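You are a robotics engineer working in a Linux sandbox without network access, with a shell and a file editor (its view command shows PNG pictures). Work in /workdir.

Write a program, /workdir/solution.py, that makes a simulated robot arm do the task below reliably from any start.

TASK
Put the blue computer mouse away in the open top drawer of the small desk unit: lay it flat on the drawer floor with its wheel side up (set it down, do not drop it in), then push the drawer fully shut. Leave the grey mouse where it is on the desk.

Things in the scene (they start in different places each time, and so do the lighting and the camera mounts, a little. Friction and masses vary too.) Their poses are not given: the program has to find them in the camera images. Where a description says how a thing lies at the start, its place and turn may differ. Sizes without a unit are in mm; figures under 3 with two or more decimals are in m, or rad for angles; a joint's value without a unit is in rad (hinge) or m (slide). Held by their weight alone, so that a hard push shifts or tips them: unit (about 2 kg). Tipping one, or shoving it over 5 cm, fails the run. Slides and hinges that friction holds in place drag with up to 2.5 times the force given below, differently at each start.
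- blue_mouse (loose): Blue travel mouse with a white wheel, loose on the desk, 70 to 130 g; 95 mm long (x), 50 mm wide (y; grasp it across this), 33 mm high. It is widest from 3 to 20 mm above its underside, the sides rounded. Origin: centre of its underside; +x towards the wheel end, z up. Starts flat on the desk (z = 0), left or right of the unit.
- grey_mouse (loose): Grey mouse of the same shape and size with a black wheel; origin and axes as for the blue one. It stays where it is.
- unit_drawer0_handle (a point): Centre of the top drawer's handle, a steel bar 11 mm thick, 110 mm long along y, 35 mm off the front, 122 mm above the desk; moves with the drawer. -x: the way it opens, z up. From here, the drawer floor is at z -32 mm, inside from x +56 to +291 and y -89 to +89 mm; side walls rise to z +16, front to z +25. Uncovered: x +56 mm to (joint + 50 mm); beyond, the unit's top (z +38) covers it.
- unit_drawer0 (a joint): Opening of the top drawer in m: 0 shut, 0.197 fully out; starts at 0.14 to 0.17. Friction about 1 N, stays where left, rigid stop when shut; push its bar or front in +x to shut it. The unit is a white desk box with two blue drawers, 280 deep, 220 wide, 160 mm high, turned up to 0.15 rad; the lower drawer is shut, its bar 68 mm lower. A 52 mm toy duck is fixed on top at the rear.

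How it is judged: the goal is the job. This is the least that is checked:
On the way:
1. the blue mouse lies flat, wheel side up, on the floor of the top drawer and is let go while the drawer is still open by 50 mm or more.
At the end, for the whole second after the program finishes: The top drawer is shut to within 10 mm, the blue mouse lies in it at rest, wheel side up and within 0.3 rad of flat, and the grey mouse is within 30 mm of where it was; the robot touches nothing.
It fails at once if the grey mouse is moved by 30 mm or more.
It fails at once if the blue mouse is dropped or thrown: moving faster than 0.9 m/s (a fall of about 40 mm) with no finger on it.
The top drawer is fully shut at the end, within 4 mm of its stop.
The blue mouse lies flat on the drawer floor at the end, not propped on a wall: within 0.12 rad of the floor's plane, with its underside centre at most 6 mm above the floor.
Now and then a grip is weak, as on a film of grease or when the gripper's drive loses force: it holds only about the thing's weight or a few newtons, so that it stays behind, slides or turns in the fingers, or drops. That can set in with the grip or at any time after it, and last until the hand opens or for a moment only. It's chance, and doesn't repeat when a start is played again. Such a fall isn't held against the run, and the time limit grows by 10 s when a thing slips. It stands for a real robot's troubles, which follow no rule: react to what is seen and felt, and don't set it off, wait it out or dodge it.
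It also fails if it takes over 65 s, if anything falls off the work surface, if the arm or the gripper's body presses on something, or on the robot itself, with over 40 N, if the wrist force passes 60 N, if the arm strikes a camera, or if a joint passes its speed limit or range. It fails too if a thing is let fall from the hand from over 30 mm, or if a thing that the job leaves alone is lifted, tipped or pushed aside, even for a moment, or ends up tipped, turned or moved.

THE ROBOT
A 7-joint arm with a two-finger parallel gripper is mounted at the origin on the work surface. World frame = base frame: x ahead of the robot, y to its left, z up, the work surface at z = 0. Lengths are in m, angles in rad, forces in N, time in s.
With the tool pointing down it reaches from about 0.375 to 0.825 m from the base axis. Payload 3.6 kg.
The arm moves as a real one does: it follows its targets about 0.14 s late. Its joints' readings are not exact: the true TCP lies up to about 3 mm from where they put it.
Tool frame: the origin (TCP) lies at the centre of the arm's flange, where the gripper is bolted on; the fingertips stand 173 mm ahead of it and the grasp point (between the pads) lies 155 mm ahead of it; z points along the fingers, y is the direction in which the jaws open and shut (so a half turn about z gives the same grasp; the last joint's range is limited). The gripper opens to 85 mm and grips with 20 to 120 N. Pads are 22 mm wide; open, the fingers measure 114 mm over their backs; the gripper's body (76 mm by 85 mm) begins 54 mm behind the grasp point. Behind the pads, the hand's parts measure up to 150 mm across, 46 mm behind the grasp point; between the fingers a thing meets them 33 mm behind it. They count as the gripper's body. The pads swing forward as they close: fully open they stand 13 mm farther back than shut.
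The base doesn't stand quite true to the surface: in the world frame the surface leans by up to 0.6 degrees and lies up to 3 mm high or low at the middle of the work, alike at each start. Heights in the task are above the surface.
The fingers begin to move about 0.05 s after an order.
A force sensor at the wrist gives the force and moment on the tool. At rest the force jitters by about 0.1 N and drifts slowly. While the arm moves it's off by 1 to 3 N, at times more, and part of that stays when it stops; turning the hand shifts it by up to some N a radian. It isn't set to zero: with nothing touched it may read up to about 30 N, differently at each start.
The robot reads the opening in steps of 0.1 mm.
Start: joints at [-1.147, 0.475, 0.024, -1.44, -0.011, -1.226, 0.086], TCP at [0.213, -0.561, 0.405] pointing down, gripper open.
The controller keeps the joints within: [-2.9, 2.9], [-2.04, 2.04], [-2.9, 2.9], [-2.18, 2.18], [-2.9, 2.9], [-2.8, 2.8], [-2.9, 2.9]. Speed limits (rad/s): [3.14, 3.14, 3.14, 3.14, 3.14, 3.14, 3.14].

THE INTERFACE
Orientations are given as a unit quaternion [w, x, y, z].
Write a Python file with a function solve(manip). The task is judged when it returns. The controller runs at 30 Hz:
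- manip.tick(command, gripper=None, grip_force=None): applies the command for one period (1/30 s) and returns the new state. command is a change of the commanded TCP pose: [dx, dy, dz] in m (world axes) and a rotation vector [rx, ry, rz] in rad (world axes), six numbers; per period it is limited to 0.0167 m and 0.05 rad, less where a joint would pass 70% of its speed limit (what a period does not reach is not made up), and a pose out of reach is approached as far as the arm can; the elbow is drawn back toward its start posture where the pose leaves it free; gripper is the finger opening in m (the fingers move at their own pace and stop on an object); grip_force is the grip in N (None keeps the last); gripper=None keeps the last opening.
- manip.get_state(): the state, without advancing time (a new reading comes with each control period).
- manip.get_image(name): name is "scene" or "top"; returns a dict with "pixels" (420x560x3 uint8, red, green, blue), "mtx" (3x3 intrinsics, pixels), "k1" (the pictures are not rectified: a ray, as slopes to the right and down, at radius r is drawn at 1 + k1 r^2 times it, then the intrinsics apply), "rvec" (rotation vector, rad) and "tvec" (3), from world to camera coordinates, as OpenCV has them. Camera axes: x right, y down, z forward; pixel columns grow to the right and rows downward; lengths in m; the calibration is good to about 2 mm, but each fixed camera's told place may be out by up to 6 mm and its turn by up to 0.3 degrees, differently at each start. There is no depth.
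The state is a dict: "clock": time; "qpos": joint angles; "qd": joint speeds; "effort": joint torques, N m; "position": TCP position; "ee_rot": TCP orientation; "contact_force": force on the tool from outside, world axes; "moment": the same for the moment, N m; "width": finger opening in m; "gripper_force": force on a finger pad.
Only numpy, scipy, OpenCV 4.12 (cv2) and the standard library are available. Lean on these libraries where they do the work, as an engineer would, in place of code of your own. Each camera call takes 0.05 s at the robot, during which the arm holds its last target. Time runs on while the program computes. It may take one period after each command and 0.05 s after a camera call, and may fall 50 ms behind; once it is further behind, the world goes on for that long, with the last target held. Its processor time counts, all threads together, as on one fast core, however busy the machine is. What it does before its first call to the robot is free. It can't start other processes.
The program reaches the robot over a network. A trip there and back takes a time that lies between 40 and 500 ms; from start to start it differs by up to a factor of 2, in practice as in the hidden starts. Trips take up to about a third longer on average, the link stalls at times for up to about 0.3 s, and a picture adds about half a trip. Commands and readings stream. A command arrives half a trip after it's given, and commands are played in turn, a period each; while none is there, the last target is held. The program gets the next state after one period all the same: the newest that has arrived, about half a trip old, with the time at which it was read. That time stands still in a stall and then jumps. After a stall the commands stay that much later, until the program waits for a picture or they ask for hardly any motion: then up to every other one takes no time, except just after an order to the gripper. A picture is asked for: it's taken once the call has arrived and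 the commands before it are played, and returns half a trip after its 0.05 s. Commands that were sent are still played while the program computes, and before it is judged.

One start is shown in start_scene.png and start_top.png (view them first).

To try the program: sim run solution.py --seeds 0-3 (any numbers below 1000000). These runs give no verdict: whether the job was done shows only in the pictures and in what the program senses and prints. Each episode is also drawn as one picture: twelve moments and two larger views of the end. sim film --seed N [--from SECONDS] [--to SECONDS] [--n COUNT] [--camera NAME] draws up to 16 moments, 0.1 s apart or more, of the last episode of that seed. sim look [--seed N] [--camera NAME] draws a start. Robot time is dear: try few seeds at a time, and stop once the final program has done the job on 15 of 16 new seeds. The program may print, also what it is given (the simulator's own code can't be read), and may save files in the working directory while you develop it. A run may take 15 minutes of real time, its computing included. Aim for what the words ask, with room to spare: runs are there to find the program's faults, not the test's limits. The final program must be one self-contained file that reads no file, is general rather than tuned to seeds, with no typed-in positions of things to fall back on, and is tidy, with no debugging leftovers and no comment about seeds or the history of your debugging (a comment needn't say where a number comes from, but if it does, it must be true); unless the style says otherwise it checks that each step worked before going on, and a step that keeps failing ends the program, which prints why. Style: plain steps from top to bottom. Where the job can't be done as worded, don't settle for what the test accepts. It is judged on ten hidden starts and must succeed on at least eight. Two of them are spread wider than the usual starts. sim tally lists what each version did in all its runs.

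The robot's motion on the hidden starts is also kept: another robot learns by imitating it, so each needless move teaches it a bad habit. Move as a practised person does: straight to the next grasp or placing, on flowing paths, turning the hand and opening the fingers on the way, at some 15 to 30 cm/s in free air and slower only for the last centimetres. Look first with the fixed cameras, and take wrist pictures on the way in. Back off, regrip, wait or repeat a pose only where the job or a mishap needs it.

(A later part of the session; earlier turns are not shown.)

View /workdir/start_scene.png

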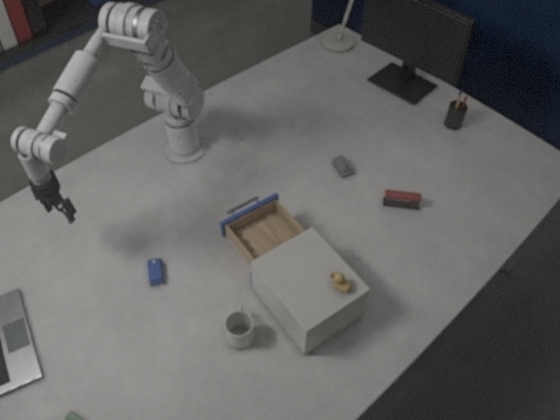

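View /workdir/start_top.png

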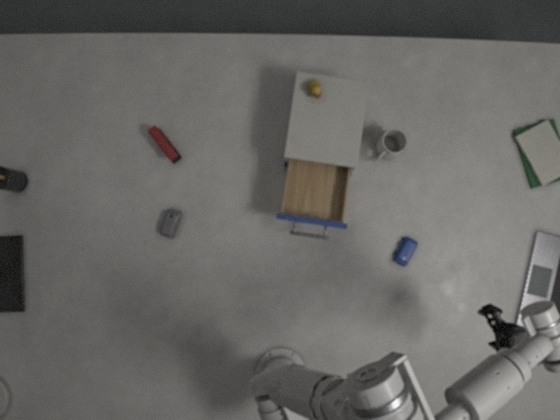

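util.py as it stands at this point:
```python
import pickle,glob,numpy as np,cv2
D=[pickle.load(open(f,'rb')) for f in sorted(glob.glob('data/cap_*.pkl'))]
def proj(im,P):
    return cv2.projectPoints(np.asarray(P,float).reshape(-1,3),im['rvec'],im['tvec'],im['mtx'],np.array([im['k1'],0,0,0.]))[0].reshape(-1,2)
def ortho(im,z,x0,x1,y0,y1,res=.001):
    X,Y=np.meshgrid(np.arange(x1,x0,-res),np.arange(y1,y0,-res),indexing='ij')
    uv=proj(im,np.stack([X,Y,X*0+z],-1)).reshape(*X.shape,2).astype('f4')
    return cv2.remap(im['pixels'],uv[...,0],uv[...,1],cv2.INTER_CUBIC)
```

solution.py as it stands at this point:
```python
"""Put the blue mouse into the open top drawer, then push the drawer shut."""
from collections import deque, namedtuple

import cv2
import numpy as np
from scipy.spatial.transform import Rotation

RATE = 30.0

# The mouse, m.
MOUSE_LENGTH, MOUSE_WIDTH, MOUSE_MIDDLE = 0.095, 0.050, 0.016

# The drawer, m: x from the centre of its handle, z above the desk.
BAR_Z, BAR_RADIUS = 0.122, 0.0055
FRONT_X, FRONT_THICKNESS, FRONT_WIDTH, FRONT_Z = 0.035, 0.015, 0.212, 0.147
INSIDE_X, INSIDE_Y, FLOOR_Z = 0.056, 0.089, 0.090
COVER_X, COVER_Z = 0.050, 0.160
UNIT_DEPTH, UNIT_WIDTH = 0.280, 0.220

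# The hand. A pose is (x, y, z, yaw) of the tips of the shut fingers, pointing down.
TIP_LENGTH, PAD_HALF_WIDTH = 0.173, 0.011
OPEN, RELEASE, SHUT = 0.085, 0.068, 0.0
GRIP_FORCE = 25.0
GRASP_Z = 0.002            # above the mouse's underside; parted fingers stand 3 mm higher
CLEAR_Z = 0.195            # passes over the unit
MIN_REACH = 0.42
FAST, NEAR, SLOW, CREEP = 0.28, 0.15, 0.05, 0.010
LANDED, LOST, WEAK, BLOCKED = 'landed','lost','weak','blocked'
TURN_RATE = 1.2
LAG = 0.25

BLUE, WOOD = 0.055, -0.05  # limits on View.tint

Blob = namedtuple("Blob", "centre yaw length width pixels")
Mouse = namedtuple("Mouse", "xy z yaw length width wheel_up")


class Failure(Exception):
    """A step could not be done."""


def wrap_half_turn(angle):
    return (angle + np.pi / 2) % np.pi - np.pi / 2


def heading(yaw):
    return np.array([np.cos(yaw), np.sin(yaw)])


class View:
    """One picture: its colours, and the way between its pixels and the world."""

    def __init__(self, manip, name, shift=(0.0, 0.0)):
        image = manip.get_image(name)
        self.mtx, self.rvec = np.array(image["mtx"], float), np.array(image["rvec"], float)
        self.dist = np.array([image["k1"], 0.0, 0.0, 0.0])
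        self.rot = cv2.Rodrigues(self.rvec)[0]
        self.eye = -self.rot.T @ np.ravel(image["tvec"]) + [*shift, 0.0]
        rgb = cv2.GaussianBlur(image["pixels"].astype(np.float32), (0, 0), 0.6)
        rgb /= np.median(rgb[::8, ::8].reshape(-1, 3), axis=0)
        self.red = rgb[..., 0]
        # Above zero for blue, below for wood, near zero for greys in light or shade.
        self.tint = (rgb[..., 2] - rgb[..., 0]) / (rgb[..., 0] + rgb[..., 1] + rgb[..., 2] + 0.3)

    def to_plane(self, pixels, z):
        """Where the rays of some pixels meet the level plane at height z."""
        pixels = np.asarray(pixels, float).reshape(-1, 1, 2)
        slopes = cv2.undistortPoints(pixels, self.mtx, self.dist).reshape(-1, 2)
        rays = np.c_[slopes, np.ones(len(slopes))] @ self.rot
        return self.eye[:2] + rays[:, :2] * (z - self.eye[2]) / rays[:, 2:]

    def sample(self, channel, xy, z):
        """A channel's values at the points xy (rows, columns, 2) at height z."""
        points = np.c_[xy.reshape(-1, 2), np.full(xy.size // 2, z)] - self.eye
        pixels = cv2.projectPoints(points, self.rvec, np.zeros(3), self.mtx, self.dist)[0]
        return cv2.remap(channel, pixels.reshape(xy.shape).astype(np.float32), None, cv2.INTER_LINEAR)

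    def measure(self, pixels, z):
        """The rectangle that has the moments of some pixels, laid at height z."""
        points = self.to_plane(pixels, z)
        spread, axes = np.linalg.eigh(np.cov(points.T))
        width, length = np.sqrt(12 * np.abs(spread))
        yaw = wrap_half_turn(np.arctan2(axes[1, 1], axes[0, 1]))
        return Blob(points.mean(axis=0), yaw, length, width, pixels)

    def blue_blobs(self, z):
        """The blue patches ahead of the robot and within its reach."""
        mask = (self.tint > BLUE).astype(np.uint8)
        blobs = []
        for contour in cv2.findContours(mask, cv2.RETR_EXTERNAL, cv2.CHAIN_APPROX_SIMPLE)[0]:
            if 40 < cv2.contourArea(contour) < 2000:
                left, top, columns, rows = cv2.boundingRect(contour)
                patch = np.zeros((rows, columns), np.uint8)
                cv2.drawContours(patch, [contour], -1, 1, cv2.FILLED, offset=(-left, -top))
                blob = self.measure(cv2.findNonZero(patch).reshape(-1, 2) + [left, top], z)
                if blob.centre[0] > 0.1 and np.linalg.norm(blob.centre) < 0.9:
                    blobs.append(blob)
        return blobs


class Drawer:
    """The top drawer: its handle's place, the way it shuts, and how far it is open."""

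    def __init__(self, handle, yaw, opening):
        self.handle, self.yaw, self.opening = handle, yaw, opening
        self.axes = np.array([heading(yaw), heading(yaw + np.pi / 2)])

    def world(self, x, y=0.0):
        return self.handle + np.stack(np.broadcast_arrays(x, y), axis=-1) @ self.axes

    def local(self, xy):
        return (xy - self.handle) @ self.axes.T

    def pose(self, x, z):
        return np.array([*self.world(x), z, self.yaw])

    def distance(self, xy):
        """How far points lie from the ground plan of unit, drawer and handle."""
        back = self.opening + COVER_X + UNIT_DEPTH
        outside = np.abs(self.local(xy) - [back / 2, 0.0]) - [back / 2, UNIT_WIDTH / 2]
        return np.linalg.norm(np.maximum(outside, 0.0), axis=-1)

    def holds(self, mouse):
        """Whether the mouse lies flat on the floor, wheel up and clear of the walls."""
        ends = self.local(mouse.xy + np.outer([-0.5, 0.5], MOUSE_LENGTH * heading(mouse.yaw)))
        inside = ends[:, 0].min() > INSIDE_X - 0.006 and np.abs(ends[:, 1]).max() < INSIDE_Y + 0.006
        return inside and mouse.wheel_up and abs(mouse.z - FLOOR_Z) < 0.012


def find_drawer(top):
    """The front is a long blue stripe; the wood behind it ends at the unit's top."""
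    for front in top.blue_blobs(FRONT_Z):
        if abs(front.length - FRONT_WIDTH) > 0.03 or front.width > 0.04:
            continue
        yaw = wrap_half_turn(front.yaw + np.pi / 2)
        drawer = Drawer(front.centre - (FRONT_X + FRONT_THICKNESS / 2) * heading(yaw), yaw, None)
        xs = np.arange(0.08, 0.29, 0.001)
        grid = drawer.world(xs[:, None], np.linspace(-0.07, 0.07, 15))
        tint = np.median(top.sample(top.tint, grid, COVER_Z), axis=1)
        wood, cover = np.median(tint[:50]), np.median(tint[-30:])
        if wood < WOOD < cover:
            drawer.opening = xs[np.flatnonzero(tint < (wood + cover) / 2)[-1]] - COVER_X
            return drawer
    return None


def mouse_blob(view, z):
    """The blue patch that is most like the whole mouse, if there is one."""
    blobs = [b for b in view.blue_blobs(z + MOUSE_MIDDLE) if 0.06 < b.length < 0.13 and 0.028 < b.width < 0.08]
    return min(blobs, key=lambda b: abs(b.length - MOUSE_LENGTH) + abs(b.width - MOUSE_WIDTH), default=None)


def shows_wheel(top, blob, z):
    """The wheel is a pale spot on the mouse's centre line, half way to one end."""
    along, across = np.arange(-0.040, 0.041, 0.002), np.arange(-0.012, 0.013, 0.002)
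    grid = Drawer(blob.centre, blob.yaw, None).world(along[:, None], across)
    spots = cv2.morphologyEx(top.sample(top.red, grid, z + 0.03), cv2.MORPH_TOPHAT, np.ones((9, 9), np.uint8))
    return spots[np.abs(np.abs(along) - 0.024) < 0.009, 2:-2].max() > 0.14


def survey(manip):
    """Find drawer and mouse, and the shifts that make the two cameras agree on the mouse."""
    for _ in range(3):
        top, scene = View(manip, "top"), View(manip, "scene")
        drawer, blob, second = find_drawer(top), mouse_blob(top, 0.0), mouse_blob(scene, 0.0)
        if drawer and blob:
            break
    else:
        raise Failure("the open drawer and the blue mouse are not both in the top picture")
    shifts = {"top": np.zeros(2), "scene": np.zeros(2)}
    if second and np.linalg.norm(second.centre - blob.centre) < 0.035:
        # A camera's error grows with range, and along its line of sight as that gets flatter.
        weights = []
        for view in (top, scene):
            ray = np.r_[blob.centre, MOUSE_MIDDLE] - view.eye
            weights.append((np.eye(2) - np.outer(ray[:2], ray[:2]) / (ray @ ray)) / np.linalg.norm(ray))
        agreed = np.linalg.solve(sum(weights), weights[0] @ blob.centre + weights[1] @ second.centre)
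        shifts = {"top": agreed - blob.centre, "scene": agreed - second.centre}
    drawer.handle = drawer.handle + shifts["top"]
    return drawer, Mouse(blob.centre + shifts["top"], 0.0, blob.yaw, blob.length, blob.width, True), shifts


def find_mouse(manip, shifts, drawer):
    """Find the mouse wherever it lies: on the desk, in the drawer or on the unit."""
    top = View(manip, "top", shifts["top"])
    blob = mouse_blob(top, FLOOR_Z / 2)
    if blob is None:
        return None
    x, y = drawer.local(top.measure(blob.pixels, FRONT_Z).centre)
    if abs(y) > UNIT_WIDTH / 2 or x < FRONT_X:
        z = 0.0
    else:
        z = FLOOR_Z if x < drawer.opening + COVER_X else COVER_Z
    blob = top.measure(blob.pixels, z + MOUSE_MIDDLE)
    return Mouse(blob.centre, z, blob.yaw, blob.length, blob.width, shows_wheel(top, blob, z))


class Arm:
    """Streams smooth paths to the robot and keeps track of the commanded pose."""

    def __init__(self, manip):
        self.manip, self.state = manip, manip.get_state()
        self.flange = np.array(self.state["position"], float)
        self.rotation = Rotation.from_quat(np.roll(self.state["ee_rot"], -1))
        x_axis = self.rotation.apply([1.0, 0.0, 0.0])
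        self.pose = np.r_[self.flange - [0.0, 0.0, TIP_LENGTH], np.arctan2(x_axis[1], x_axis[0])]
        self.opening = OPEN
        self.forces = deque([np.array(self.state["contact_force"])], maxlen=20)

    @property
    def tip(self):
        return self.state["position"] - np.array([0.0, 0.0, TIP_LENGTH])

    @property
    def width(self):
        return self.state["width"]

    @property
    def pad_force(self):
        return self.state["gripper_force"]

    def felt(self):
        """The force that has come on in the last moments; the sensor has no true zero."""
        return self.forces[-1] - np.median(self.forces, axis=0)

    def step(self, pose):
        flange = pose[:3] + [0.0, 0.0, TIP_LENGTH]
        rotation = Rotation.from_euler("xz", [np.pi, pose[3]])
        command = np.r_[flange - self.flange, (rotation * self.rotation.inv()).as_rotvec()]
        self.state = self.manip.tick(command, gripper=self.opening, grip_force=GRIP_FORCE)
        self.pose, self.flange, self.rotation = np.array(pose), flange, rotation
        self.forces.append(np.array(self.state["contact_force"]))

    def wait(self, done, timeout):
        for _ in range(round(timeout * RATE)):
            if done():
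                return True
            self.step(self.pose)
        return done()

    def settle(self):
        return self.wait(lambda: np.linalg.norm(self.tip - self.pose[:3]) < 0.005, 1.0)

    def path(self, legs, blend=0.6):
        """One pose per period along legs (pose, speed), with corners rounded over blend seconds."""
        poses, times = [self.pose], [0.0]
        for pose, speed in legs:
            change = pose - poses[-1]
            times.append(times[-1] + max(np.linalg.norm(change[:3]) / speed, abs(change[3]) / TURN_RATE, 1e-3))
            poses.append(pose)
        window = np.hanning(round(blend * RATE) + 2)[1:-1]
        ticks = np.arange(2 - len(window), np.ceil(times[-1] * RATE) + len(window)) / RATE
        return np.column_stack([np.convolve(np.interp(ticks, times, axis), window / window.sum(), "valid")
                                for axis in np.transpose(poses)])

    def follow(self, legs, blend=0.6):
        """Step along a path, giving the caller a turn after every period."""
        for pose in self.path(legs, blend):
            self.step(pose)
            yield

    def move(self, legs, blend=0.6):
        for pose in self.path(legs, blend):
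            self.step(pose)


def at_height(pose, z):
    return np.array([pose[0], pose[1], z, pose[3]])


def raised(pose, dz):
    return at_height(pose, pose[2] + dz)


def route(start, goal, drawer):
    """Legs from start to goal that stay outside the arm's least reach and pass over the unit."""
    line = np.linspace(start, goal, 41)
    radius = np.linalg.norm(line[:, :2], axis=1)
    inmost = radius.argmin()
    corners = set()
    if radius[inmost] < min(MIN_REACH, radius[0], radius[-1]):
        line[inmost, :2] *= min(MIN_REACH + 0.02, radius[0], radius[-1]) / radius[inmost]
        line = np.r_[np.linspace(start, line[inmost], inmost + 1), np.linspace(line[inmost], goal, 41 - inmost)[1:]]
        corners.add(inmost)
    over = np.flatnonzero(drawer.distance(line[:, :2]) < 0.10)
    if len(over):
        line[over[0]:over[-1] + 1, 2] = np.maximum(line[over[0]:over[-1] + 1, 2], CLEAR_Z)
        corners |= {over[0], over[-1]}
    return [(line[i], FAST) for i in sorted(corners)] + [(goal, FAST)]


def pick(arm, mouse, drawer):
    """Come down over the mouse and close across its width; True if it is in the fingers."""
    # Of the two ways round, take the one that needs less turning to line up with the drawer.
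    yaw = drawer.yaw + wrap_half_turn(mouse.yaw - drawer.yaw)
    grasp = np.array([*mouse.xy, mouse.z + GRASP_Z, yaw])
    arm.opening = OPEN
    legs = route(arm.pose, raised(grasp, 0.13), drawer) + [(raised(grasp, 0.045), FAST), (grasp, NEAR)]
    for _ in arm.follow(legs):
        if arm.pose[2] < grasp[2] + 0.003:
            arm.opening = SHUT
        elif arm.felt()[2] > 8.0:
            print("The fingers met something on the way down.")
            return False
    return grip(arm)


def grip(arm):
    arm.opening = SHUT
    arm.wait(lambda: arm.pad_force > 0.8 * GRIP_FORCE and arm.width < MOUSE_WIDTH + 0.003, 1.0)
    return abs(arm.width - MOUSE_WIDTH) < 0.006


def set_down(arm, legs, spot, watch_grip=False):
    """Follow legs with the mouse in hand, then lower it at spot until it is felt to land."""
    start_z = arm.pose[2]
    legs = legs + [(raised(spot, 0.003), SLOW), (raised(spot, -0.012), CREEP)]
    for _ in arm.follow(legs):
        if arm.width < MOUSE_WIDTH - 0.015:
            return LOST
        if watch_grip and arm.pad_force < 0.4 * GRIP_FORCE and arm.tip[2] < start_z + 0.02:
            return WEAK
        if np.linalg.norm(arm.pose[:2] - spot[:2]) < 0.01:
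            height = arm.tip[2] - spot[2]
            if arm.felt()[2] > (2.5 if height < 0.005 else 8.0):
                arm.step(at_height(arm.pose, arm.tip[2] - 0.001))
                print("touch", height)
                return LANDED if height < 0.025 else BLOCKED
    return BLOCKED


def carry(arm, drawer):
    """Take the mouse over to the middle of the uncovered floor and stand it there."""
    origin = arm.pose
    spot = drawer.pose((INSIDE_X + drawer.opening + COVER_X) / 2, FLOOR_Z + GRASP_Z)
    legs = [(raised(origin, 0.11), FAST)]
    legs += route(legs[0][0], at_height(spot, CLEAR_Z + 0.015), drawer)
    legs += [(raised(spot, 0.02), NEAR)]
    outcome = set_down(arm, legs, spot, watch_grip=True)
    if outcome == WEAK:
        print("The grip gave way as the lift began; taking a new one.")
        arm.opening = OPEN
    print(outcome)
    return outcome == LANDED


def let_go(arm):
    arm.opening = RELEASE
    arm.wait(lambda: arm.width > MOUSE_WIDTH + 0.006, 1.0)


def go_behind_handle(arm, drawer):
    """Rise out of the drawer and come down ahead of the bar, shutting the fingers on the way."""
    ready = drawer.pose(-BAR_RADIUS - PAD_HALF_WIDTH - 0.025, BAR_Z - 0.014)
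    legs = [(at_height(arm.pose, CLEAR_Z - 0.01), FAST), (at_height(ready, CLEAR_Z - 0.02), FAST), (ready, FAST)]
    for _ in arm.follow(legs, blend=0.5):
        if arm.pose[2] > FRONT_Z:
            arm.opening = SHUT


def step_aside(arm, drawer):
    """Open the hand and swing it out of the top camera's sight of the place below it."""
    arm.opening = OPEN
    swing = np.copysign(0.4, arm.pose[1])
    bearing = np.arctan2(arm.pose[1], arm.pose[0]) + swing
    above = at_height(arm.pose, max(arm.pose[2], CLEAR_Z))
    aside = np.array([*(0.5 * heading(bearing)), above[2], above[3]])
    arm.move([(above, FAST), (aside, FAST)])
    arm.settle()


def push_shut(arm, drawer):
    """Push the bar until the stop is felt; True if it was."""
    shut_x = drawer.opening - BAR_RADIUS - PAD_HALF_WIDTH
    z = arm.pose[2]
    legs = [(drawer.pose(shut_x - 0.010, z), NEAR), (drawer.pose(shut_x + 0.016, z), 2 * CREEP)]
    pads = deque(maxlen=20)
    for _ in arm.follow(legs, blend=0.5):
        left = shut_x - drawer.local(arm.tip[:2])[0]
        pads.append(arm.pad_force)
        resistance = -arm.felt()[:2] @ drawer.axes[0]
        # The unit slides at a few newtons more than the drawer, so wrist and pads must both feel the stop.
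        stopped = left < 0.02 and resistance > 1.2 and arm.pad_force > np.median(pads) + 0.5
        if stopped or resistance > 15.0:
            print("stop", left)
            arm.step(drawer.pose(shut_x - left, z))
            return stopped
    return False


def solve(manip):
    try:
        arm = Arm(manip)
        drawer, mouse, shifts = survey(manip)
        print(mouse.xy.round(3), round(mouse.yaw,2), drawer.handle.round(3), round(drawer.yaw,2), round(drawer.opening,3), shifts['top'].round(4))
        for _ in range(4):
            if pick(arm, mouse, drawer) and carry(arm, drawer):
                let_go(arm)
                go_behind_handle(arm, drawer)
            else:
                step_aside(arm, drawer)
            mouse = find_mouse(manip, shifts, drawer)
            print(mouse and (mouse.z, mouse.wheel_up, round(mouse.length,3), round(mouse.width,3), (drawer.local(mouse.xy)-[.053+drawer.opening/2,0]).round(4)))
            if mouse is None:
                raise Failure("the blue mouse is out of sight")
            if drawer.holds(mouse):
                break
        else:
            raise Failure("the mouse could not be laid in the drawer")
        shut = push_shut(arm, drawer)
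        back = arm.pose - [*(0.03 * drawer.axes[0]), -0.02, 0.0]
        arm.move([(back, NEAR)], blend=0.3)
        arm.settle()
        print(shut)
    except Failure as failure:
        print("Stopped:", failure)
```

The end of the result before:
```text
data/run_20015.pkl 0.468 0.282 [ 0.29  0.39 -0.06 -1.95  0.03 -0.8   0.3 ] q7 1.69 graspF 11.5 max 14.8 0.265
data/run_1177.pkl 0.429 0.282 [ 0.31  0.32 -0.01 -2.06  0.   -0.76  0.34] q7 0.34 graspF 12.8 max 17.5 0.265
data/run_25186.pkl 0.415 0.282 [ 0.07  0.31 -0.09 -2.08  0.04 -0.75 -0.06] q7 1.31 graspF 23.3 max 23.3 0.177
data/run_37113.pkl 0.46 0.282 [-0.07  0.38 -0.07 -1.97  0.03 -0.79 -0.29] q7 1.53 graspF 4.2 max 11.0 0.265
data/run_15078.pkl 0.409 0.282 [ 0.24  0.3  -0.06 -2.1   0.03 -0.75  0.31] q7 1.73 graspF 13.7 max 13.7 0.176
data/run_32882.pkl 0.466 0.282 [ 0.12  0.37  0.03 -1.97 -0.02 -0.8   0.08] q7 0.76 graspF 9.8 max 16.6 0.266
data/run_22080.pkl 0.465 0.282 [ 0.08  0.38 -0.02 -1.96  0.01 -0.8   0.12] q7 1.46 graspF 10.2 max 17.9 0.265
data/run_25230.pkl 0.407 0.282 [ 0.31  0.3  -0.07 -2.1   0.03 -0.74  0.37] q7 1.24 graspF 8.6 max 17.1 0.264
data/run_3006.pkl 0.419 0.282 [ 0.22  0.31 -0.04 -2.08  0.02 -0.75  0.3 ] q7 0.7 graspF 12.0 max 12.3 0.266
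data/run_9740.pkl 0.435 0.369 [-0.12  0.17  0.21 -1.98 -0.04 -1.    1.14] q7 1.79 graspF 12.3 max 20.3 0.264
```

```bash
cd /workdir; cat > solution.py <<'E'
"""Put the blue mouse into the open top drawer, then push the drawer shut.

The steps are in put_away() at the end. Lengths are in m, angles in rad, forces in N.
"""
from collections import deque, namedtuple

import cv2
import numpy as np
from scipy.spatial.transform import Rotation

cv2.setNumThreads(1)

# The mouse.
MOUSE_LENGTH, MOUSE_WIDTH, MOUSE_MIDDLE, WHEEL_Z = 0.095, 0.050, 0.016, 0.030

# The drawer: x inwards from the centre of its handle, z above the desk.
BAR_Z, BAR_RADIUS = 0.122, 0.0055
FRONT_X, FRONT_THICKNESS, FRONT_WIDTH, FRONT_Z = 0.035, 0.015, 0.212, 0.147
INSIDE_X, INSIDE_Y, FLOOR_Z = 0.056, 0.089, 0.090
COVER_X, COVER_Z = 0.050, 0.160
UNIT_DEPTH, UNIT_WIDTH = 0.280, 0.220

# The hand. A pose is (x, y, z, yaw) of the tips of the shut fingers, pointing down.
TIP_LENGTH, PAD_HALF_WIDTH = 0.173, 0.011
HAND_HALF_SIZE = np.array([0.038, 0.070])
OPEN, RELEASE, SQUEEZE, SHUT = 0.085, 0.068, 0.040, 0.0
GRIP_FORCE = 25.0
GRASP_Z = 0.002             # above the mouse's underside; parted fingers stand a little higher
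CLEAR_Z = 0.195             # for passing over the unit
MIN_REACH, MAX_REACH = 0.38, 0.82

# Speeds, per second.
RATE = 30.0
FAST, NEAR, SLOW, SEAT, CREEP = 0.28, 0.15, 0.05, 0.02, 0.008
TURN_RATE = 1.2

# Limits on View.tint.
BLUE, WOOD = 0.05, -0.045

# How a move with the mouse in hand can end.
LANDED, LOST, WEAK, BLOCKED = "landed", "slipped out", "was held only weakly", "met an obstacle"

Blob = namedtuple("Blob", "centre yaw length width pixels")
Mouse = namedtuple("Mouse", "xy z yaw wheel_seen")


class Failure(Exception):
    """A step could not be done."""


def wrap_half_turn(angle):
    return (angle + np.pi / 2) % np.pi - np.pi / 2


def heading(yaw):
    return np.array([np.cos(yaw), np.sin(yaw)])


def offset(origin, yaw, x, y=0.0):
    """World points from coordinates in a level frame at origin, turned by yaw."""
    return origin + np.stack(np.broadcast_arrays(x, y), axis=-1) @ [heading(yaw), heading(yaw + np.pi / 2)]


def at_height(pose, z):
    return np.array([pose[0], pose[1], z, pose[3]])


def raised(pose, dz):
    return at_height(pose, pose[2] + dz)


class Drawer:
    """The top drawer: its handle's place, the way it shuts, and how far it is open."""

    def __init__(self, handle, yaw, opening):
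        self.handle, self.yaw, self.opening = handle, yaw, opening
        self.cover_x = opening + COVER_X

    def world(self, x, y=0.0):
        return offset(self.handle, self.yaw, x, y)

    def local(self, xy):
        return offset(0.0, -self.yaw, *np.moveaxis(xy - self.handle, -1, 0))

    def pose(self, x, z):
        return np.array([*self.world(x), z, self.yaw])

    def distance(self, xy):
        """How far points lie from the ground plan of unit, drawer and handle."""
        half_length = (self.cover_x + UNIT_DEPTH) / 2
        outside = np.abs(self.local(xy) - [half_length, 0.0]) - [half_length, UNIT_WIDTH / 2]
        return np.linalg.norm(np.maximum(outside, 0.0), axis=-1)

    def contains(self, xy, margin=0.0):
        """Whether points all lie between the front and the side walls."""
        x, y = self.local(xy).T
        return np.all(x > INSIDE_X - margin) and np.all(np.abs(y) < INSIDE_Y + margin)


# ---------------------------------------------------------------- seeing


class View:
    """One picture: its colours, and the way between its pixels and the world."""

    def __init__(self, manip, name, shift=(0.0, 0.0)):
        image = manip.get_image(name)
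        self.mtx, self.rvec = np.array(image["mtx"], float), np.array(image["rvec"], float)
        self.dist = np.array([image["k1"], 0.0, 0.0, 0.0])
        self.rot = cv2.Rodrigues(self.rvec)[0]
        self.eye = -self.rot.T @ np.ravel(image["tvec"]) + [*shift, 0.0]
        rgb = cv2.GaussianBlur(image["pixels"].astype(np.float32), (0, 0), 0.6)
        self.red, green, blue = (channel / np.median(channel[::8, ::8]) for channel in cv2.split(rgb))
        # Above zero for blue, below for wood, near zero for greys in light or shade.
        self.tint = (blue - self.red) / (self.red + green + blue + 0.3)

    def to_plane(self, pixels, z):
        """Where the rays of some pixels meet the level plane at height z."""
        pixels = np.asarray(pixels, float).reshape(-1, 1, 2)
        slopes = cv2.undistortPoints(pixels, self.mtx, self.dist).reshape(-1, 2)
        rays = np.c_[slopes, np.ones(len(slopes))] @ self.rot
        return self.eye[:2] + rays[:, :2] * (z - self.eye[2]) / rays[:, 2:]

    def to_pixels(self, xy, z):
        points = np.c_[xy.reshape(-1, 2), np.full(xy.size // 2, z)] - self.eye
        pixels = cv2.projectPoints(points, self.rvec, np.zeros(3), self.mtx, self.dist)[0]
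        return pixels.reshape(xy.shape).astype(np.float32)

    def sample(self, channel, grid, z):
        """A channel's values on a grid of points (rows, columns, 2) at height z."""
        return cv2.remap(channel, self.to_pixels(grid, z), None, cv2.INTER_LINEAR)

    def measure(self, pixels, z):
        """The rectangle that has the moments of some pixels, laid at height z."""
        points = self.to_plane(pixels, z)
        spread, axes = np.linalg.eigh(np.cov(points.T))
        width, length = np.sqrt(12 * np.abs(spread))
        yaw = wrap_half_turn(np.arctan2(axes[1, 1], axes[0, 1]))
        return Blob(points.mean(axis=0), yaw, length, width, pixels)

    def blue_blobs(self, z):
        """The blue patches ahead of the robot and near it, with glare and wheel filled in."""
        mask = (self.tint > BLUE).astype(np.uint8)
        blobs = []
        for contour in cv2.findContours(mask, cv2.RETR_EXTERNAL, cv2.CHAIN_APPROX_SIMPLE)[0]:
            hull = cv2.convexHull(contour)
            if 60 < cv2.contourArea(hull) < 2000:
                left, top, columns, rows = cv2.boundingRect(hull)
                patch = cv2.fillConvexPoly(np.zeros((rows, columns), np.uint8), hull - [left, top], 1)
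                blob = self.measure(cv2.findNonZero(patch).reshape(-1, 2) + [left, top], z)
                if blob.centre[0] > 0.1 and np.linalg.norm(blob.centre) < 0.95:
                    blobs.append(blob)
        return blobs


def find_drawer(top):
    """The front is a long blue stripe; the wood behind it ends at the unit's top."""
    for front in top.blue_blobs(FRONT_Z):
        if abs(front.length - FRONT_WIDTH) > 0.025 or front.width > 0.045:
            continue
        yaw = wrap_half_turn(front.yaw + np.pi / 2)
        handle = offset(front.centre, yaw, -FRONT_X - FRONT_THICKNESS / 2)
        xs = np.arange(0.08, 0.29, 0.001)
        grid = offset(handle, yaw, xs[:, None], np.linspace(-0.07, 0.07, 15))
        tint = np.median(top.sample(top.tint, grid, COVER_Z), axis=1)
        wood, cover = np.median(tint[:50]), np.median(tint[-30:])
        if wood < WOOD < cover:
            return Drawer(handle, yaw, xs[np.flatnonzero(tint < (wood + cover) / 2)[-1]] - COVER_X)
    return None


def mouse_blob(view, z):
    """The blue patch that is most like the mouse lying at height z, if there is one."""
    blobs = [b for b in view.blue_blobs(z + MOUSE_MIDDLE) if 0.06 < b.length < 0.13 and 0.03 < b.width < 0.08]
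    return min(blobs, key=lambda b: abs(b.length - MOUSE_LENGTH) + abs(b.width - MOUSE_WIDTH), default=None)


def shows_wheel(top, blob, z):
    """The wheel is a pale spot on the mouse's centre line, half way to one end."""
    along, across = np.arange(-0.040, 0.041, 0.002), np.arange(-0.012, 0.013, 0.002)
    red = top.sample(top.red, offset(blob.centre, blob.yaw, along[:, None], across), z + WHEEL_Z)
    spots = cv2.morphologyEx(red, cv2.MORPH_TOPHAT, np.ones((9, 9), np.uint8))
    return spots[np.abs(np.abs(along) - 0.024) < 0.009, 2:-2].max() > 0.12


def survey(manip):
    """Find drawer and mouse, and the shifts that make the two cameras agree on the mouse."""
    for _ in range(3):
        top = View(manip, "top")
        drawer, blob = find_drawer(top), mouse_blob(top, 0.0)
        if drawer and blob:
            break
    else:
        raise Failure("the open drawer and the blue mouse are not both in the top picture")
    scene = View(manip, "scene")
    second = mouse_blob(scene, 0.0)
    shifts = {"top": np.zeros(2), "scene": np.zeros(2)}
    if second and np.linalg.norm(second.centre - blob.centre) < 0.035:
        # A camera's error grows with range, and along its line of sight as that gets flatter.
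        rays = [np.r_[blob.centre, MOUSE_MIDDLE] - view.eye for view in (top, scene)]
        weights = [(np.eye(2) - np.outer(ray[:2], ray[:2]) / (ray @ ray)) / np.linalg.norm(ray) for ray in rays]
        agreed = np.linalg.solve(sum(weights), weights[0] @ blob.centre + weights[1] @ second.centre)
        shifts = {"top": agreed - blob.centre, "scene": agreed - second.centre}
    drawer.handle = drawer.handle + shifts["top"]
    mouse = Mouse(blob.centre + shifts["top"], 0.0, blob.yaw, shows_wheel(top, blob, 0.0))
    return drawer, mouse, shifts


def find_mouse(top, drawer):
    """Find the mouse wherever it lies: on the desk, in the drawer or on the unit."""
    # Blank out the drawer's blue front, which the mouse may be touching.
    front = drawer.world(FRONT_X + np.array([-0.012, 0.018, 0.018, -0.012]),
                         np.array([1, 1, -1, -1]) * UNIT_WIDTH / 2)
    cv2.fillConvexPoly(top.tint, np.round(top.to_pixels(front, FRONT_Z)).astype(np.int32), 0.0)
    blob = mouse_blob(top, FLOOR_Z / 2)
    if blob is None:
        return None
    x, y = drawer.local(top.measure(blob.pixels, FRONT_Z).centre)
    if abs(y) > UNIT_WIDTH / 2 or x < FRONT_X:
        z = 0.0
    else:
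        z = FLOOR_Z if x < drawer.cover_x else COVER_Z
    blob = top.measure(blob.pixels, z + MOUSE_MIDDLE)
    if z != FLOOR_Z and blob.length < 0.9 * MOUSE_LENGTH:
        return None         # partly hidden, so its middle is not known well enough for a grasp
    return Mouse(blob.centre, z, blob.yaw, shows_wheel(top, blob, z))


def stayed_behind(scene, mouse):
    """The mouse, if it still lies about where the fingers took hold of it."""
    blob = mouse_blob(scene, mouse.z)
    if blob and np.linalg.norm(blob.centre - mouse.xy) < 0.015 and abs(wrap_half_turn(blob.yaw - mouse.yaw)) < 0.25:
        return mouse._replace(xy=blob.centre)
    return None


def shows_gap(top, drawer):
    """Whether wood shows ahead of the unit's top, on the part that the arm does not hide."""
    xs = drawer.cover_x + np.arange(-0.06, 0.035, 0.001)
    tint = top.sample(top.tint, drawer.world(xs[:, None], np.linspace(-0.09, 0.09, 31)), COVER_Z)
    return np.mean(tint.min(axis=0) < WOOD) > 0.2


# ---------------------------------------------------------------- moving


class Arm:
    """Streams smooth paths to the robot and keeps track of the commanded pose."""

    def __init__(self, manip):
        self.manip, self.state = manip, manip.get_state()
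        self.rotation = Rotation.from_quat(np.roll(self.state["ee_rot"], -1))
        x_axis = self.rotation.apply([1.0, 0.0, 0.0])
        self.pose = np.r_[self.tip, np.arctan2(x_axis[1], x_axis[0])]
        self.opening = OPEN
        self.pace = 1.0
        self.forces = deque(maxlen=20)

    @property
    def tip(self):
        return self.state["position"] - np.array([0.0, 0.0, TIP_LENGTH])

    @property
    def width(self):
        return self.state["width"]

    @property
    def pad_force(self):
        return self.state["gripper_force"]

    def felt(self):
        """The force that has come on in the last moments; the sensor has no true zero."""
        return self.forces[-1] - np.median(self.forces, axis=0)

    def step(self, pose):
        rotation = Rotation.from_euler("xz", [np.pi, pose[3]])
        command = np.r_[pose[:3] - self.pose[:3], (rotation * self.rotation.inv()).as_rotvec()]
        self.state = self.manip.tick(command, gripper=self.opening, grip_force=GRIP_FORCE)
        self.pose, self.rotation = np.array(pose), rotation
        self.forces.append(np.array(self.state["contact_force"]))

    def wait(self, done, timeout=1.0):
        for _ in range(round(timeout * RATE)):
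            if done():
                return True
            self.step(self.pose)
        return done()

    def settle(self, tolerance=0.01):
        return self.wait(lambda: np.linalg.norm(self.tip - self.pose[:3]) < tolerance)

    def recoil(self, pose):
        """Take back at once the way by which the command has run ahead of the arm."""
        steps = int(np.linalg.norm(pose[:3] - self.pose[:3]) / 0.012) + 1
        for between in np.linspace(self.pose, pose, steps + 1)[1:]:
            self.step(between)

    def follow(self, legs, blend=0.6):
        """Step along legs (pose, speed), rounding corners over blend seconds; yields every period."""
        poses, times = [self.pose], [0.0]
        for pose, speed in legs:
            change = pose - poses[-1]
            times.append(times[-1] + max(np.linalg.norm(change[:3]) / speed, abs(change[3]) / TURN_RATE, 1e-3))
            poses.append(pose)
        window = np.hanning(round(blend * RATE) + 2)[1:-1]
        lags = np.arange(len(window)) / RATE
        now, self.pace = 0.0, 1.0
        while now < times[-1] + lags[-1]:
            now += self.pace / RATE
            self.step(np.array([np.average(np.interp(now - lags, times, axis), weights=window)
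                                for axis in np.transpose(poses)]))
            yield

    def move(self, legs, blend=0.6):
        for _ in self.follow(legs, blend):
            pass


def route(start, goal, drawer):
    """Legs from start to goal that keep away from the base and pass over the unit."""
    line = np.linspace(start, goal, 41)
    radius = np.linalg.norm(line[:, :2], axis=1)
    inmost, least = radius.argmin(), min(MIN_REACH + 0.05, radius[0], radius[-1])
    corners = set()
    if radius[inmost] < least:
        via = line[inmost] * [least / radius[inmost], least / radius[inmost], 1.0, 1.0]
        line = np.r_[np.linspace(start, via, inmost + 1), np.linspace(via, goal, len(line) - inmost)[1:]]
        corners.add(inmost)
    over = np.flatnonzero(drawer.distance(line[:, :2]) < 0.10)
    if len(over):
        line[over, 2] = np.maximum(line[over, 2], CLEAR_Z)
        corners |= {over[0], over[-1]}
    return [(line[i], FAST) for i in sorted(corners)] + [(goal, FAST)]


# ---------------------------------------------------------------- the steps


def reach_for(arm, mouse, drawer):
    """Bring the open fingers down on both sides of the mouse; True if nothing was in the way."""
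    outline = offset(mouse.xy, mouse.yaw, *(HAND_HALF_SIZE * [[1, 1], [1, -1], [-1, 1], [-1, -1]]).T)
    if mouse.z < FLOOR_Z and drawer.distance(outline).min() == 0.0:
        raise Failure("the mouse lies too close to the unit for the hand")
    if not MIN_REACH < np.linalg.norm(mouse.xy) < MAX_REACH:
        raise Failure("the mouse lies out of reach")
    # Of the two ways round, take the one that needs less turning to line up with the drawer.
    grasp = np.array([*mouse.xy, mouse.z + GRASP_Z, drawer.yaw + wrap_half_turn(mouse.yaw - drawer.yaw)])
    arm.opening = OPEN
    legs = []
    if np.linalg.norm(arm.pose[:2] - grasp[:2]) > 0.03:
        legs = route(arm.pose, raised(grasp, 0.13), drawer)
    for _ in arm.follow(legs + [(raised(grasp, 0.045), FAST), (grasp, NEAR)]):
        if arm.felt()[2] > 10.0:
            print("The fingers met something on the way down.")
            arm.recoil(at_height(arm.pose, arm.tip[2] + 0.01))
            return False
    return arm.settle()


def grip(arm):
    """Close on the mouse; True if the fingers stop at its width."""
    arm.opening = SQUEEZE
    arm.wait(lambda: arm.pad_force > 0.8 * GRIP_FORCE and arm.width < MOUSE_WIDTH + 0.002)
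    return abs(arm.width - MOUSE_WIDTH) < 0.004


def let_go(arm):
    arm.opening = RELEASE
    if not arm.wait(lambda: arm.width > MOUSE_WIDTH + 0.006):
        raise Failure("the fingers do not open")


def set_down(arm, legs, spot):
    """Follow legs with the mouse in hand, then lower it at spot until it is felt to land."""
    start, doubtful = arm.pose, False
    for _ in arm.follow(legs + [(raised(spot, 0.0025), SLOW), (raised(spot, -0.012), CREEP)]):
        height = arm.tip[2] - spot[2]
        if arm.width < MOUSE_WIDTH - 0.004 and arm.pad_force < 1.0:
            arm.opening = RELEASE
            arm.recoil(at_height(arm.pose, max(arm.pose[2], arm.tip[2] + 0.01)))
            return LOST
        doubtful |= arm.pad_force < 0.4 * GRIP_FORCE or arm.width < MOUSE_WIDTH - 0.003
        if np.linalg.norm(arm.pose[:2] - spot[:2]) > 0.02:
            if doubtful and np.linalg.norm(arm.pose[:2] - start[:2]) < 0.02:
                return WEAK
        elif arm.felt()[2] > (2.5 if height < 0.005 else 12.0):
            arm.recoil(at_height(arm.pose, arm.tip[2] - 0.001))
            return LANDED if height < 0.025 else BLOCKED
        else:
            # After a weak moment the mouse may hang lower in the fingers and land early.
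            arm.pace = 0.4 if doubtful and 0.004 < arm.pose[2] - spot[2] < 0.04 else 1.0
    return BLOCKED


def carry(arm, spot, drawer):
    """Lift the mouse, take it over to spot and set it down there."""
    lifted = at_height(arm.pose, max(arm.pose[2] + 0.03, 0.11))
    legs = [(lifted, FAST)] + route(lifted, at_height(spot, max(CLEAR_Z, spot[2]) + 0.015), drawer)
    return set_down(arm, legs + [(raised(spot, 0.02), NEAR)], spot)


def move_into_drawer(arm, drawer):
    """Grip the mouse and lay it in the middle of the uncovered floor; returns how that ended."""
    origin = arm.pose
    for _ in range(3):
        if not grip(arm):
            return LOST
        outcome = carry(arm, drawer.pose((INSIDE_X + drawer.cover_x) / 2, FLOOR_Z + GRASP_Z), drawer)
        if outcome == LANDED:
            let_go(arm)
        if outcome in (LANDED, LOST):
            return outcome
        print(f"The mouse {outcome}; putting it back for a new grip.")
        if outcome == WEAK:
            back = set_down(arm, [(at_height(origin, min(arm.pose[2], origin[2] + 0.02)), NEAR)], origin)
        else:
            # Laid in line with the drawer, the camera's errors in picking and placing cancel.
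            back = carry(arm, np.r_[origin[:3], drawer.yaw], drawer)
        if back == LOST:
            return LOST
        if back != LANDED:
            raise Failure("the mouse could not be put back on the desk")
        let_go(arm)
        if outcome == BLOCKED or abs(arm.pose[2] - origin[2]) > 0.005:
            return outcome
    return WEAK


def push_contact(drawer):
    """Where the fingertips touch the drawer, as (x, z): at the bar, or above it if that is too near the base."""
    x = -BAR_RADIUS - PAD_HALF_WIDTH
    if np.linalg.norm(drawer.world(x - 0.025)) > MIN_REACH:
        return x, BAR_Z - 0.014
    return FRONT_X - PAD_HALF_WIDTH, BAR_Z + 0.012


def go_before_drawer(arm, drawer):
    """Rise and come down ahead of the drawer, shutting the fingers on the way."""
    x, z = push_contact(drawer)
    ready = drawer.pose(x - 0.025, z)
    legs = [(at_height(arm.pose, max(arm.pose[2], CLEAR_Z - 0.01)), FAST), (at_height(ready, CLEAR_Z - 0.02), FAST)]
    for _ in arm.follow(legs + [(ready, FAST)], blend=0.5):
        if arm.pose[2] > FRONT_Z:
            arm.opening = SHUT


def search(arm, mouse, drawer, shifts):
    """Find the mouse after a mishap, swinging the hand out of the cameras' way as far as needed."""
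    arm.opening = OPEN
    if np.linalg.norm(arm.pose[:2] - mouse.xy) < 0.05:
        arm.move([(at_height(arm.pose, max(arm.pose[2], mouse.z + 0.09)), FAST)], blend=0.3)
        arm.settle()
        found = stayed_behind(View(arm.manip, "scene", shifts["scene"]), mouse)
        if found:
            return found, drawer
    bearing = np.arctan2(arm.pose[1], arm.pose[0])
    for _ in range(2):
        bearing = np.clip(bearing + np.copysign(0.4, bearing), -1.4, 1.4)
        above = at_height(arm.pose, max(arm.pose[2], CLEAR_Z))
        aside = np.array([*(0.5 * heading(bearing)), above[2], np.clip(above[3], bearing - 2.0, bearing + 2.0)])
        arm.move([(above, FAST), (aside, FAST)])
        arm.settle(0.03)
        top = View(arm.manip, "top", shifts["top"])
        drawer = find_drawer(top) or drawer
        found = find_mouse(top, drawer)
        if found:
            return found, drawer
    raise Failure("the mouse's blue top is nowhere to be seen: it has turned over or lies hidden")


def push_shut(arm, drawer, stop_x):
    """Push until the stop, expected at stop_x, is felt; back off and return how far the push went."""
    z = arm.pose[2]
    legs = [(drawer.pose(stop_x - 0.006, z), NEAR), (drawer.pose(stop_x + 0.020, z), SEAT)]
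    pads = deque(maxlen=30)
    for _ in arm.follow(legs, blend=0.5):
        x = drawer.local(arm.tip[:2])[0]
        pads.append(arm.pad_force)
        resistance = -arm.felt()[:2] @ heading(drawer.yaw)
        # The unit slides at little more force than the drawer, so wrist and pads must both feel a rise.
        at_stop = x > stop_x - 0.003 and resistance > 1.2 and arm.pad_force > np.median(pads) + 0.4
        if at_stop or resistance > 20.0:
            arm.recoil(drawer.pose(x, z))
            break
    arm.move([(drawer.pose(x - 0.05, z), NEAR)], blend=0.3)
    if not arm.settle():
        raise Failure("the hand does not come away from the drawer")
    return x


def put_away(manip):
    # 1. Look.
    drawer, mouse, shifts = survey(manip)
    arm = Arm(manip)

    # 2. Lay the mouse in the drawer, and look at it there on the way to the handle.
    for _ in range(4):
        outcome = move_into_drawer(arm, drawer) if reach_for(arm, mouse, drawer) else BLOCKED
        if outcome != LANDED:
            print(f"The mouse {outcome}; looking for it.")
        found = None
        if drawer.contains(arm.pose[:2], margin=-0.04) and mouse.z < FLOOR_Z or outcome == LANDED:
            go_before_drawer(arm, drawer)
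            found = find_mouse(View(manip, "top", shifts["top"]), drawer)
        if found is None or found.z != FLOOR_Z:
            found, drawer = search(arm, mouse, drawer, shifts)
        mouse = found
        if mouse.z == FLOOR_Z:
            break
    else:
        raise Failure("the mouse could not be brought into the drawer")
    ends = offset(mouse.xy, mouse.yaw, np.array([-0.5, 0.5]) * MOUSE_LENGTH)
    if not drawer.contains(ends, margin=0.01):
        raise Failure("the mouse is propped on a wall of the drawer")
    if outcome != LANDED and not mouse.wheel_seen:
        raise Failure("the mouse fell into the drawer and its wheel is not up")

    # 3. Push the drawer shut, and look for a gap.
    if arm.opening != SHUT:
        go_before_drawer(arm, drawer)
    stop_x = push_contact(drawer)[0] + drawer.opening
    for _ in range(2):
        reached = push_shut(arm, drawer, stop_x)
        if reached < stop_x - 0.015:
            raise Failure("the drawer jams before it is shut")
        if not shows_gap(View(manip, "top", shifts["top"]), drawer):
            return
        print("A gap still shows; pushing again.")
        stop_x = reached + 0.012
    raise Failure("the drawer does not shut")


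def solve(manip):
    try:
        put_away(manip)
        print("The mouse is in the drawer and the drawer is shut.")
    except Failure as failure:
        print(f"Stopped: {failure}.")
E
cat > t2.py <<'E'
from util import *
from solution import *
import time
class M:
    def __init__(s,d): s.d=d
    def get_image(s,n): return s.d[n]
for d in D:
    t=time.process_time(); m=M({k:d[k][0] for k in('top','scene')})
    dr,mo,sh=survey(m); t=time.process_time()-t
    f=find_mouse(View(m,'top',sh['top']),dr); sb=stayed_behind(View(m,'scene',sh['scene']),mo)
    print(dr.handle.round(4),round(dr.yaw,3),round(dr.opening,3),mo.xy.round(3),round(mo.yaw,2),mo.wheel_seen,sh['top'].round(4),(f.xy-mo.xy).round(4),sb is not None,shows_gap(View(m,'top'),dr),round(t,3))
for f in glob.glob('data/run_*'):
    L,I=pickle.load(open(f,'rb'))
    dr,mo,sh=survey(M({'top':I[0][2],'scene':I[1][2]}))
    g=find_mouse(View(M({'top':I[-3][2]}),'top',sh['top']),dr)
    top=View(M({'top':I[-2][2]}),'top',sh['top'])
    xs = dr.cover_x + np.arange(-0.06, 0.035, 0.001)
    tint = top.sample(top.tint, dr.world(xs[:, None], np.linspace(-0.09, 0.09, 31)), COVER_Z)
    print(f,g.z,g.wheel_seen,(dr.local(g.xy)-[.053+dr.opening/2,0]).round(3),shows_gap(top,dr),np.percentile(tint.min(0),20).round(3))
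E
python3 t2.py
```

```text
[ 0.4885 -0.0982] 0.133 0.146 [ 0.452 -0.364] 1.04 True [ 0.004  -0.0058] [0. 0.] True True 0.073
[0.4471 0.0246] -0.148 0.162 [0.56 0.39] -0.65 True [-0.0042  0.0012] [ 0. -0.] True True 0.015
[0.4581 0.025 ] -0.123 0.156 [ 0.499 -0.28 ] 0.38 True [-0.0003  0.0019] [-0. -0.] True True 0.015
[ 0.4533 -0.0486] 0.03 0.139 [0.369 0.378] -0.2 True [ 0.001  -0.0001] [ 0. -0.] True True 0.018
[0.4433 0.0505] -0.14 0.155 [0.469 0.465] -0.23 True [-0.0022  0.0015] [ 0. -0.] True True 0.018
[ 0.5044 -0.0206] -0.063 0.139 [0.569 0.414] -0.59 True [-0.0005 -0.0025] [-0. -0.] True True 0.016
[0.4598 0.0814] -0.027 0.166 [ 0.439 -0.348] -0.86 True [ 0.0034 -0.0001] [-0. -0.] True True 0.015
[0.504 0.063] -0.084 0.147 [ 0.474 -0.248] 1.43 True [-0.0006  0.001 ] [ 0. -0.] True True 0.014
[0.5059 0.0206] 0.075 0.16 [ 0.533 -0.319] -1.19 True [-0.0016 -0.0006] [ 0. -0.] True True 0.017
[ 0.4999 -0.0522] 0.088 0.163 [0.455 0.354] -0.89 True [ 0.0039 -0.0015] [ 0. -0.] True True 0.018
[ 0.4378 -0.0762] -0.111 0.152 [0.403 0.376] -1.09 True [0.0025 0.0025] [ 0. -0.] True True 0.012
[0.4663 0.0904] -0.136 0.141 [0.453 0.374] 0.07 True [ 0.0009 -0.0019] [ 0. -0.] True True 0.015
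[0.5096 0.0552] -0.097 0.148 [ 0.592 -0.329] -0.69 True [ 0.0054 -0.0049] [-0.  0.] True True 0.018
[0.4629 0.0694] -0.065 0.14 [0.553 0.454] 1.51 True [-0.0003 -0.0018] [ 0. -0.] True True 0.014
data/run_20015.pkl 0.09 True [-0.001 -0.   ] False -0.001
data/run_1177.pkl 0.09 True [0.001 0.   ] False -0.012
data/run_25186.pkl 0.09 True [ 0.002 -0.002] False 0.005
data/run_37113.pkl 0.09 True [-0.012  0.006] False -0.002
data/run_15078.pkl 0.09 True [0.004 0.005] False 0.004
data/run_32882.pkl 0.09 True [0.008 0.01 ] False 0.004
data/run_22080.pkl 0.09 True [-0.005 -0.002] False -0.0
data/run_25230.pkl 0.09 True [-0.001  0.002] False -0.003
data/run_3006.pkl 0.09 True [-0.004  0.007] False -0.004
data/run_9740.pkl 0.09 True [-0.002 -0.003] False -0.0
```

```bash
cd /workdir; python3 - <<'E'
s=open('solution.py').read()
a=s.index('def move_into_drawer');b=s.index('def push_contact')
s=s[:a]+'''def put_back(arm, origin, outcome, drawer):
    """Return the mouse to where it was picked up and let go; False if it slips out on the way."""
    print(f"The mouse {outcome}; putting it back for a new grip.")
    if outcome == BLOCKED:
        # Laid in line with the drawer, the camera's errors in picking and placing cancel.
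        back = carry(arm, np.r_[origin[:3], drawer.yaw], drawer)
    elif arm.pose[2] > origin[2] + 0.002:
        back = set_down(arm, [(at_height(origin, min(arm.pose[2], origin[2] + 0.02)), NEAR)], origin)
    else:
        back = LANDED
    if back == LOST:
        return False
    if back != LANDED:
        raise Failure("the mouse could not be put back")
    let_go(arm)
    return True


def move_into_drawer(arm, drawer):
    """Grip the mouse and lay it in the middle of the uncovered floor; returns how that ended."""
    origin = arm.pose
    spot = drawer.pose((INSIDE_X + drawer.cover_x) / 2, FLOOR_Z + GRASP_Z)
    for _ in range(3):
        outcome = carry(arm, spot, drawer) if grip(arm) else LOST
        if outcome == LANDED:
            let_go(arm)
            return LANDED
        if outcome == LOST or not put_back(arm, origin, outcome, drawer):
            return LOST
        if outcome == BLOCKED:
            return BLOCKED
        arm.move([(origin, SLOW)], blend=0.2)
        arm.settle(0.004)
    raise Failure("the grip stays too weak to lift the mouse")


'''+s[b:]
s=s.replace("if drawer.contains(arm.pose[:2], margin=-0.04) and mouse.z < FLOOR_Z or outcome == LANDED:","if drawer.contains(arm.pose[:2], margin=-0.04):")
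s=s.replace("def search(arm, mouse, drawer, shifts):","def search(arm, mouse, drawer, shifts):")
s=s.replace("if np.linalg.norm(arm.pose[:2] - mouse.xy) < 0.05:","if np.linalg.norm(arm.tip - [*mouse.xy, mouse.z]) < 0.06:")
open('solution.py','w').write(s)
E
cat > inj.txt <<'E'

PLAN={3006:['spoofweak','behind','short'],25186:['openweak','air','front'],25230:['descent'],22080:['rim+'],20015:['rim-'],9740:['pitch'],32882:['overdrawer'],1177:['late']}
_solve2=solve
def solve(manip):
    G=globals(); plan=[]; S={'n':0,'t':0,'prev':None,'on':False,'first':True}
    class W:
        def get_state(s): return manip.get_state()
        def get_image(s,n):
            im=manip.get_image(n)
            if S['first']: plan.extend(PLAN[int(abs(im['tvec'][0])*1e6)]); S['first']=False; print(plan)
            return im
        def tick(s,c,gripper=None,grip_force=None):
            st=manip.get_state(); z=st['position'][2]-.173; g=gripper; fake=None; mode=plan[0] if plan else None
            if gripper==SQUEEZE:
                if st['gripper_force']>15 and not S['on']: S['on']=True; S['t']=0; S['k']=0; S['top']=0
                if S['on']:
                    S['t']+=1; S['top']=max(S['top'],z)
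                    if mode=='spoofweak' and S['t']>8: fake=(.0497,5.)
                    if mode=='late' and z>.02 or mode=='late' and S['k']: fake=(.0497,5.); S['k']=1
                    if mode=='openweak' and S['t']>6: g=.0505
                    if mode=='behind' and S['t']>3 and S['top']<.02: g=.0505; fake=(.0493,25.)
                    trig={'air':z>.17,'descent':S['top']>.19 and z<.15,'overdrawer':S['top']>.19 and z<.195,'pitch':z>.15}.get(mode)
                    if trig or (S['k'] and trig is not None):
                        S['k']+=1
                        if S['k']<=(3 if mode=='pitch' else 4): g=.0500 if mode=='pitch' else .052
                        if S['k']<=7: fake=(.0493,25.)
            elif S['on']:
                S['on']=False
                if plan and mode not in('short','front'): print('injected',plan.pop(0),round(st['clock'],1))
            st=manip.tick(c,gripper=g,grip_force=grip_force)
            if fake: st=dict(st,width=fake[0],gripper_force=fake[1])
            return st
    sv,ps,pc=survey,push_shut,push_contact
    def sv2(m):
        d,mo,sh=sv(m); k={'rim+':-.032,'rim-':.032,'pitch':.014}.get(plan[0],0)
        return d,mo._replace(xy=mo.xy+k*heading(d.yaw+wrap_half_turn(mo.yaw-d.yaw))),sh
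    def ps2(arm,d,x):
        if 'short' in plan:
            plan.remove('short'); z=arm.pose[2]; arm.move([(d.pose(x-.009,z),NEAR)]); arm.settle(.002); arm.move([(d.pose(x-.059,z),NEAR)]); arm.settle(); return x-.009
        r=ps(arm,d,x); print('stop',round(r-x,4)); return r
    G.update(survey=sv2,push_shut=ps2,push_contact=lambda d:(FRONT_X - PAD_HALF_WIDTH, BAR_Z + 0.012) if 'front' in plan else pc(d))
    _solve2(W())
E
cat > inj.sh <<'E'
cat solution.py wrap.txt inj.txt > inj.py; sim run inj.py --seeds $1
E
sh inj.sh 2-9
```

```text
seed 2: ran (22.23 s, 0.44 s of it while the program computed)
  peaks (forces smoothed over 0.04 s; joint_speed as a share of its limit): {'wrist_N': 12.72, 'joint_speed': 0.3}
  printed:
    ['spoofweak', 'behind', 'short']
    The mouse was held only weakly; putting it back for a new grip.
    injected spoofweak 5.7
    The mouse was held only weakly; putting it back for a new grip.
    injected behind 7.0
    The mouse slipped out; looking for it.
    The mouse is in the drawer and the drawer is shut.
    log 3006
seed 3: ran (14.82 s, 0.09 s of it while the program computed)
  peaks (forces smoothed over 0.04 s; joint_speed as a share of its limit): {'wrist_N': 18.63, 'joint_speed': 0.22}
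  printed:
    ['openweak', 'air', 'front']
    The mouse was held only weakly; putting it back for a new grip.
    injected openweak 8.6
    injected air 11.6
    The mouse slipped out; looking for it.
    Stopped: the mouse lies too close to the unit for the hand.
    log 25186
seed 4: ran (16.93 s, 0.25 s of it while the program computed)
  peaks (forces smoothed over 0.04 s; joint_speed as a share of its limit): {'wrist_N': 20.41, 'joint_speed': 0.22}
  printed:
    ['descent']
    injected descent 9.5
    stop 0.0136
    The mouse is in the drawer and the drawer is shut.
    log 25230
seed 5: ran (17.04 s, 0.46 s of it while the program computed)
  peaks (forces smoothed over 0.04 s; joint_speed as a share of its limit): {'wrist_N': 16.58, 'joint_speed': 0.25}
  printed:
    ['rim+']
    injected rim+ 9.9
    stop 0.0075
    The mouse is in the drawer and the drawer is shut.
    log 22080
seed 6: stopped at 5.57 s: the force at the wrist passed 60 N (5.57 s)
  peaks (forces smoothed over 0.04 s; joint_speed as a share of its limit): {'wrist_N': 60.77, 'joint_speed': 0.16}
  printed:
    ['late']
    The mouse was held only weakly; putting it back for a new grip.
    Stopped: the mouse could not be put back.
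seed 7: ran (17.7 s, 0.13 s of it while the program computed)
  peaks (forces smoothed over 0.04 s; joint_speed as a share of its limit): {'wrist_N': 13.32, 'joint_speed': 0.48}
  printed:
    ['rim-']
    injected rim- 7.9
    stop 0.0173
    A gap still shows; pushing again.
    stop -0.0026
    A gap still shows; pushing again.
    Stopped: the drawer does not shut.
    log 20015
seed 8: ran (16.39 s)
  peaks (forces smoothed over 0.04 s; joint_speed as a share of its limit): {'wrist_N': 4.38, 'joint_speed': 0.36}
  printed:
    ['pitch']
    injected pitch 9.5
    stop 0.0004
    The mouse is in the drawer and the drawer is shut.
    log 9740
seed 9: ran (11.65 s, 0.07 s of it while the program computed)
  peaks (forces smoothed over 0.04 s; joint_speed as a share of its limit): {'wrist_N': 6.17, 'joint_speed': 0.25}
  printed:
    ['overdrawer']
    injected overdrawer 5.2
    The mouse slipped out; looking for it.
    Stopped: the mouse's blue top is nowhere to be seen: it has turned over or lies hidden.
    log 32882
seed 2 drawn, picture: /workdir/pics/film_35_2.png
seed 3 drawn, picture: /workdir/pics/film_35_3.png
seed 4 drawn, picture: /workdir/pics/film_35_4.png
seed 5 drawn, picture: /workdir/pics/film_35_5.png
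seed 6 drawn, picture: /workdir/pics/film_35_6.png
seed 7 drawn, picture: /workdir/pics/film_35_7.png
seed 8 drawn, picture: /workdir/pics/film_35_8.png
seed 9 drawn, picture: /workdir/pics/film_35_9.png
8 run
```

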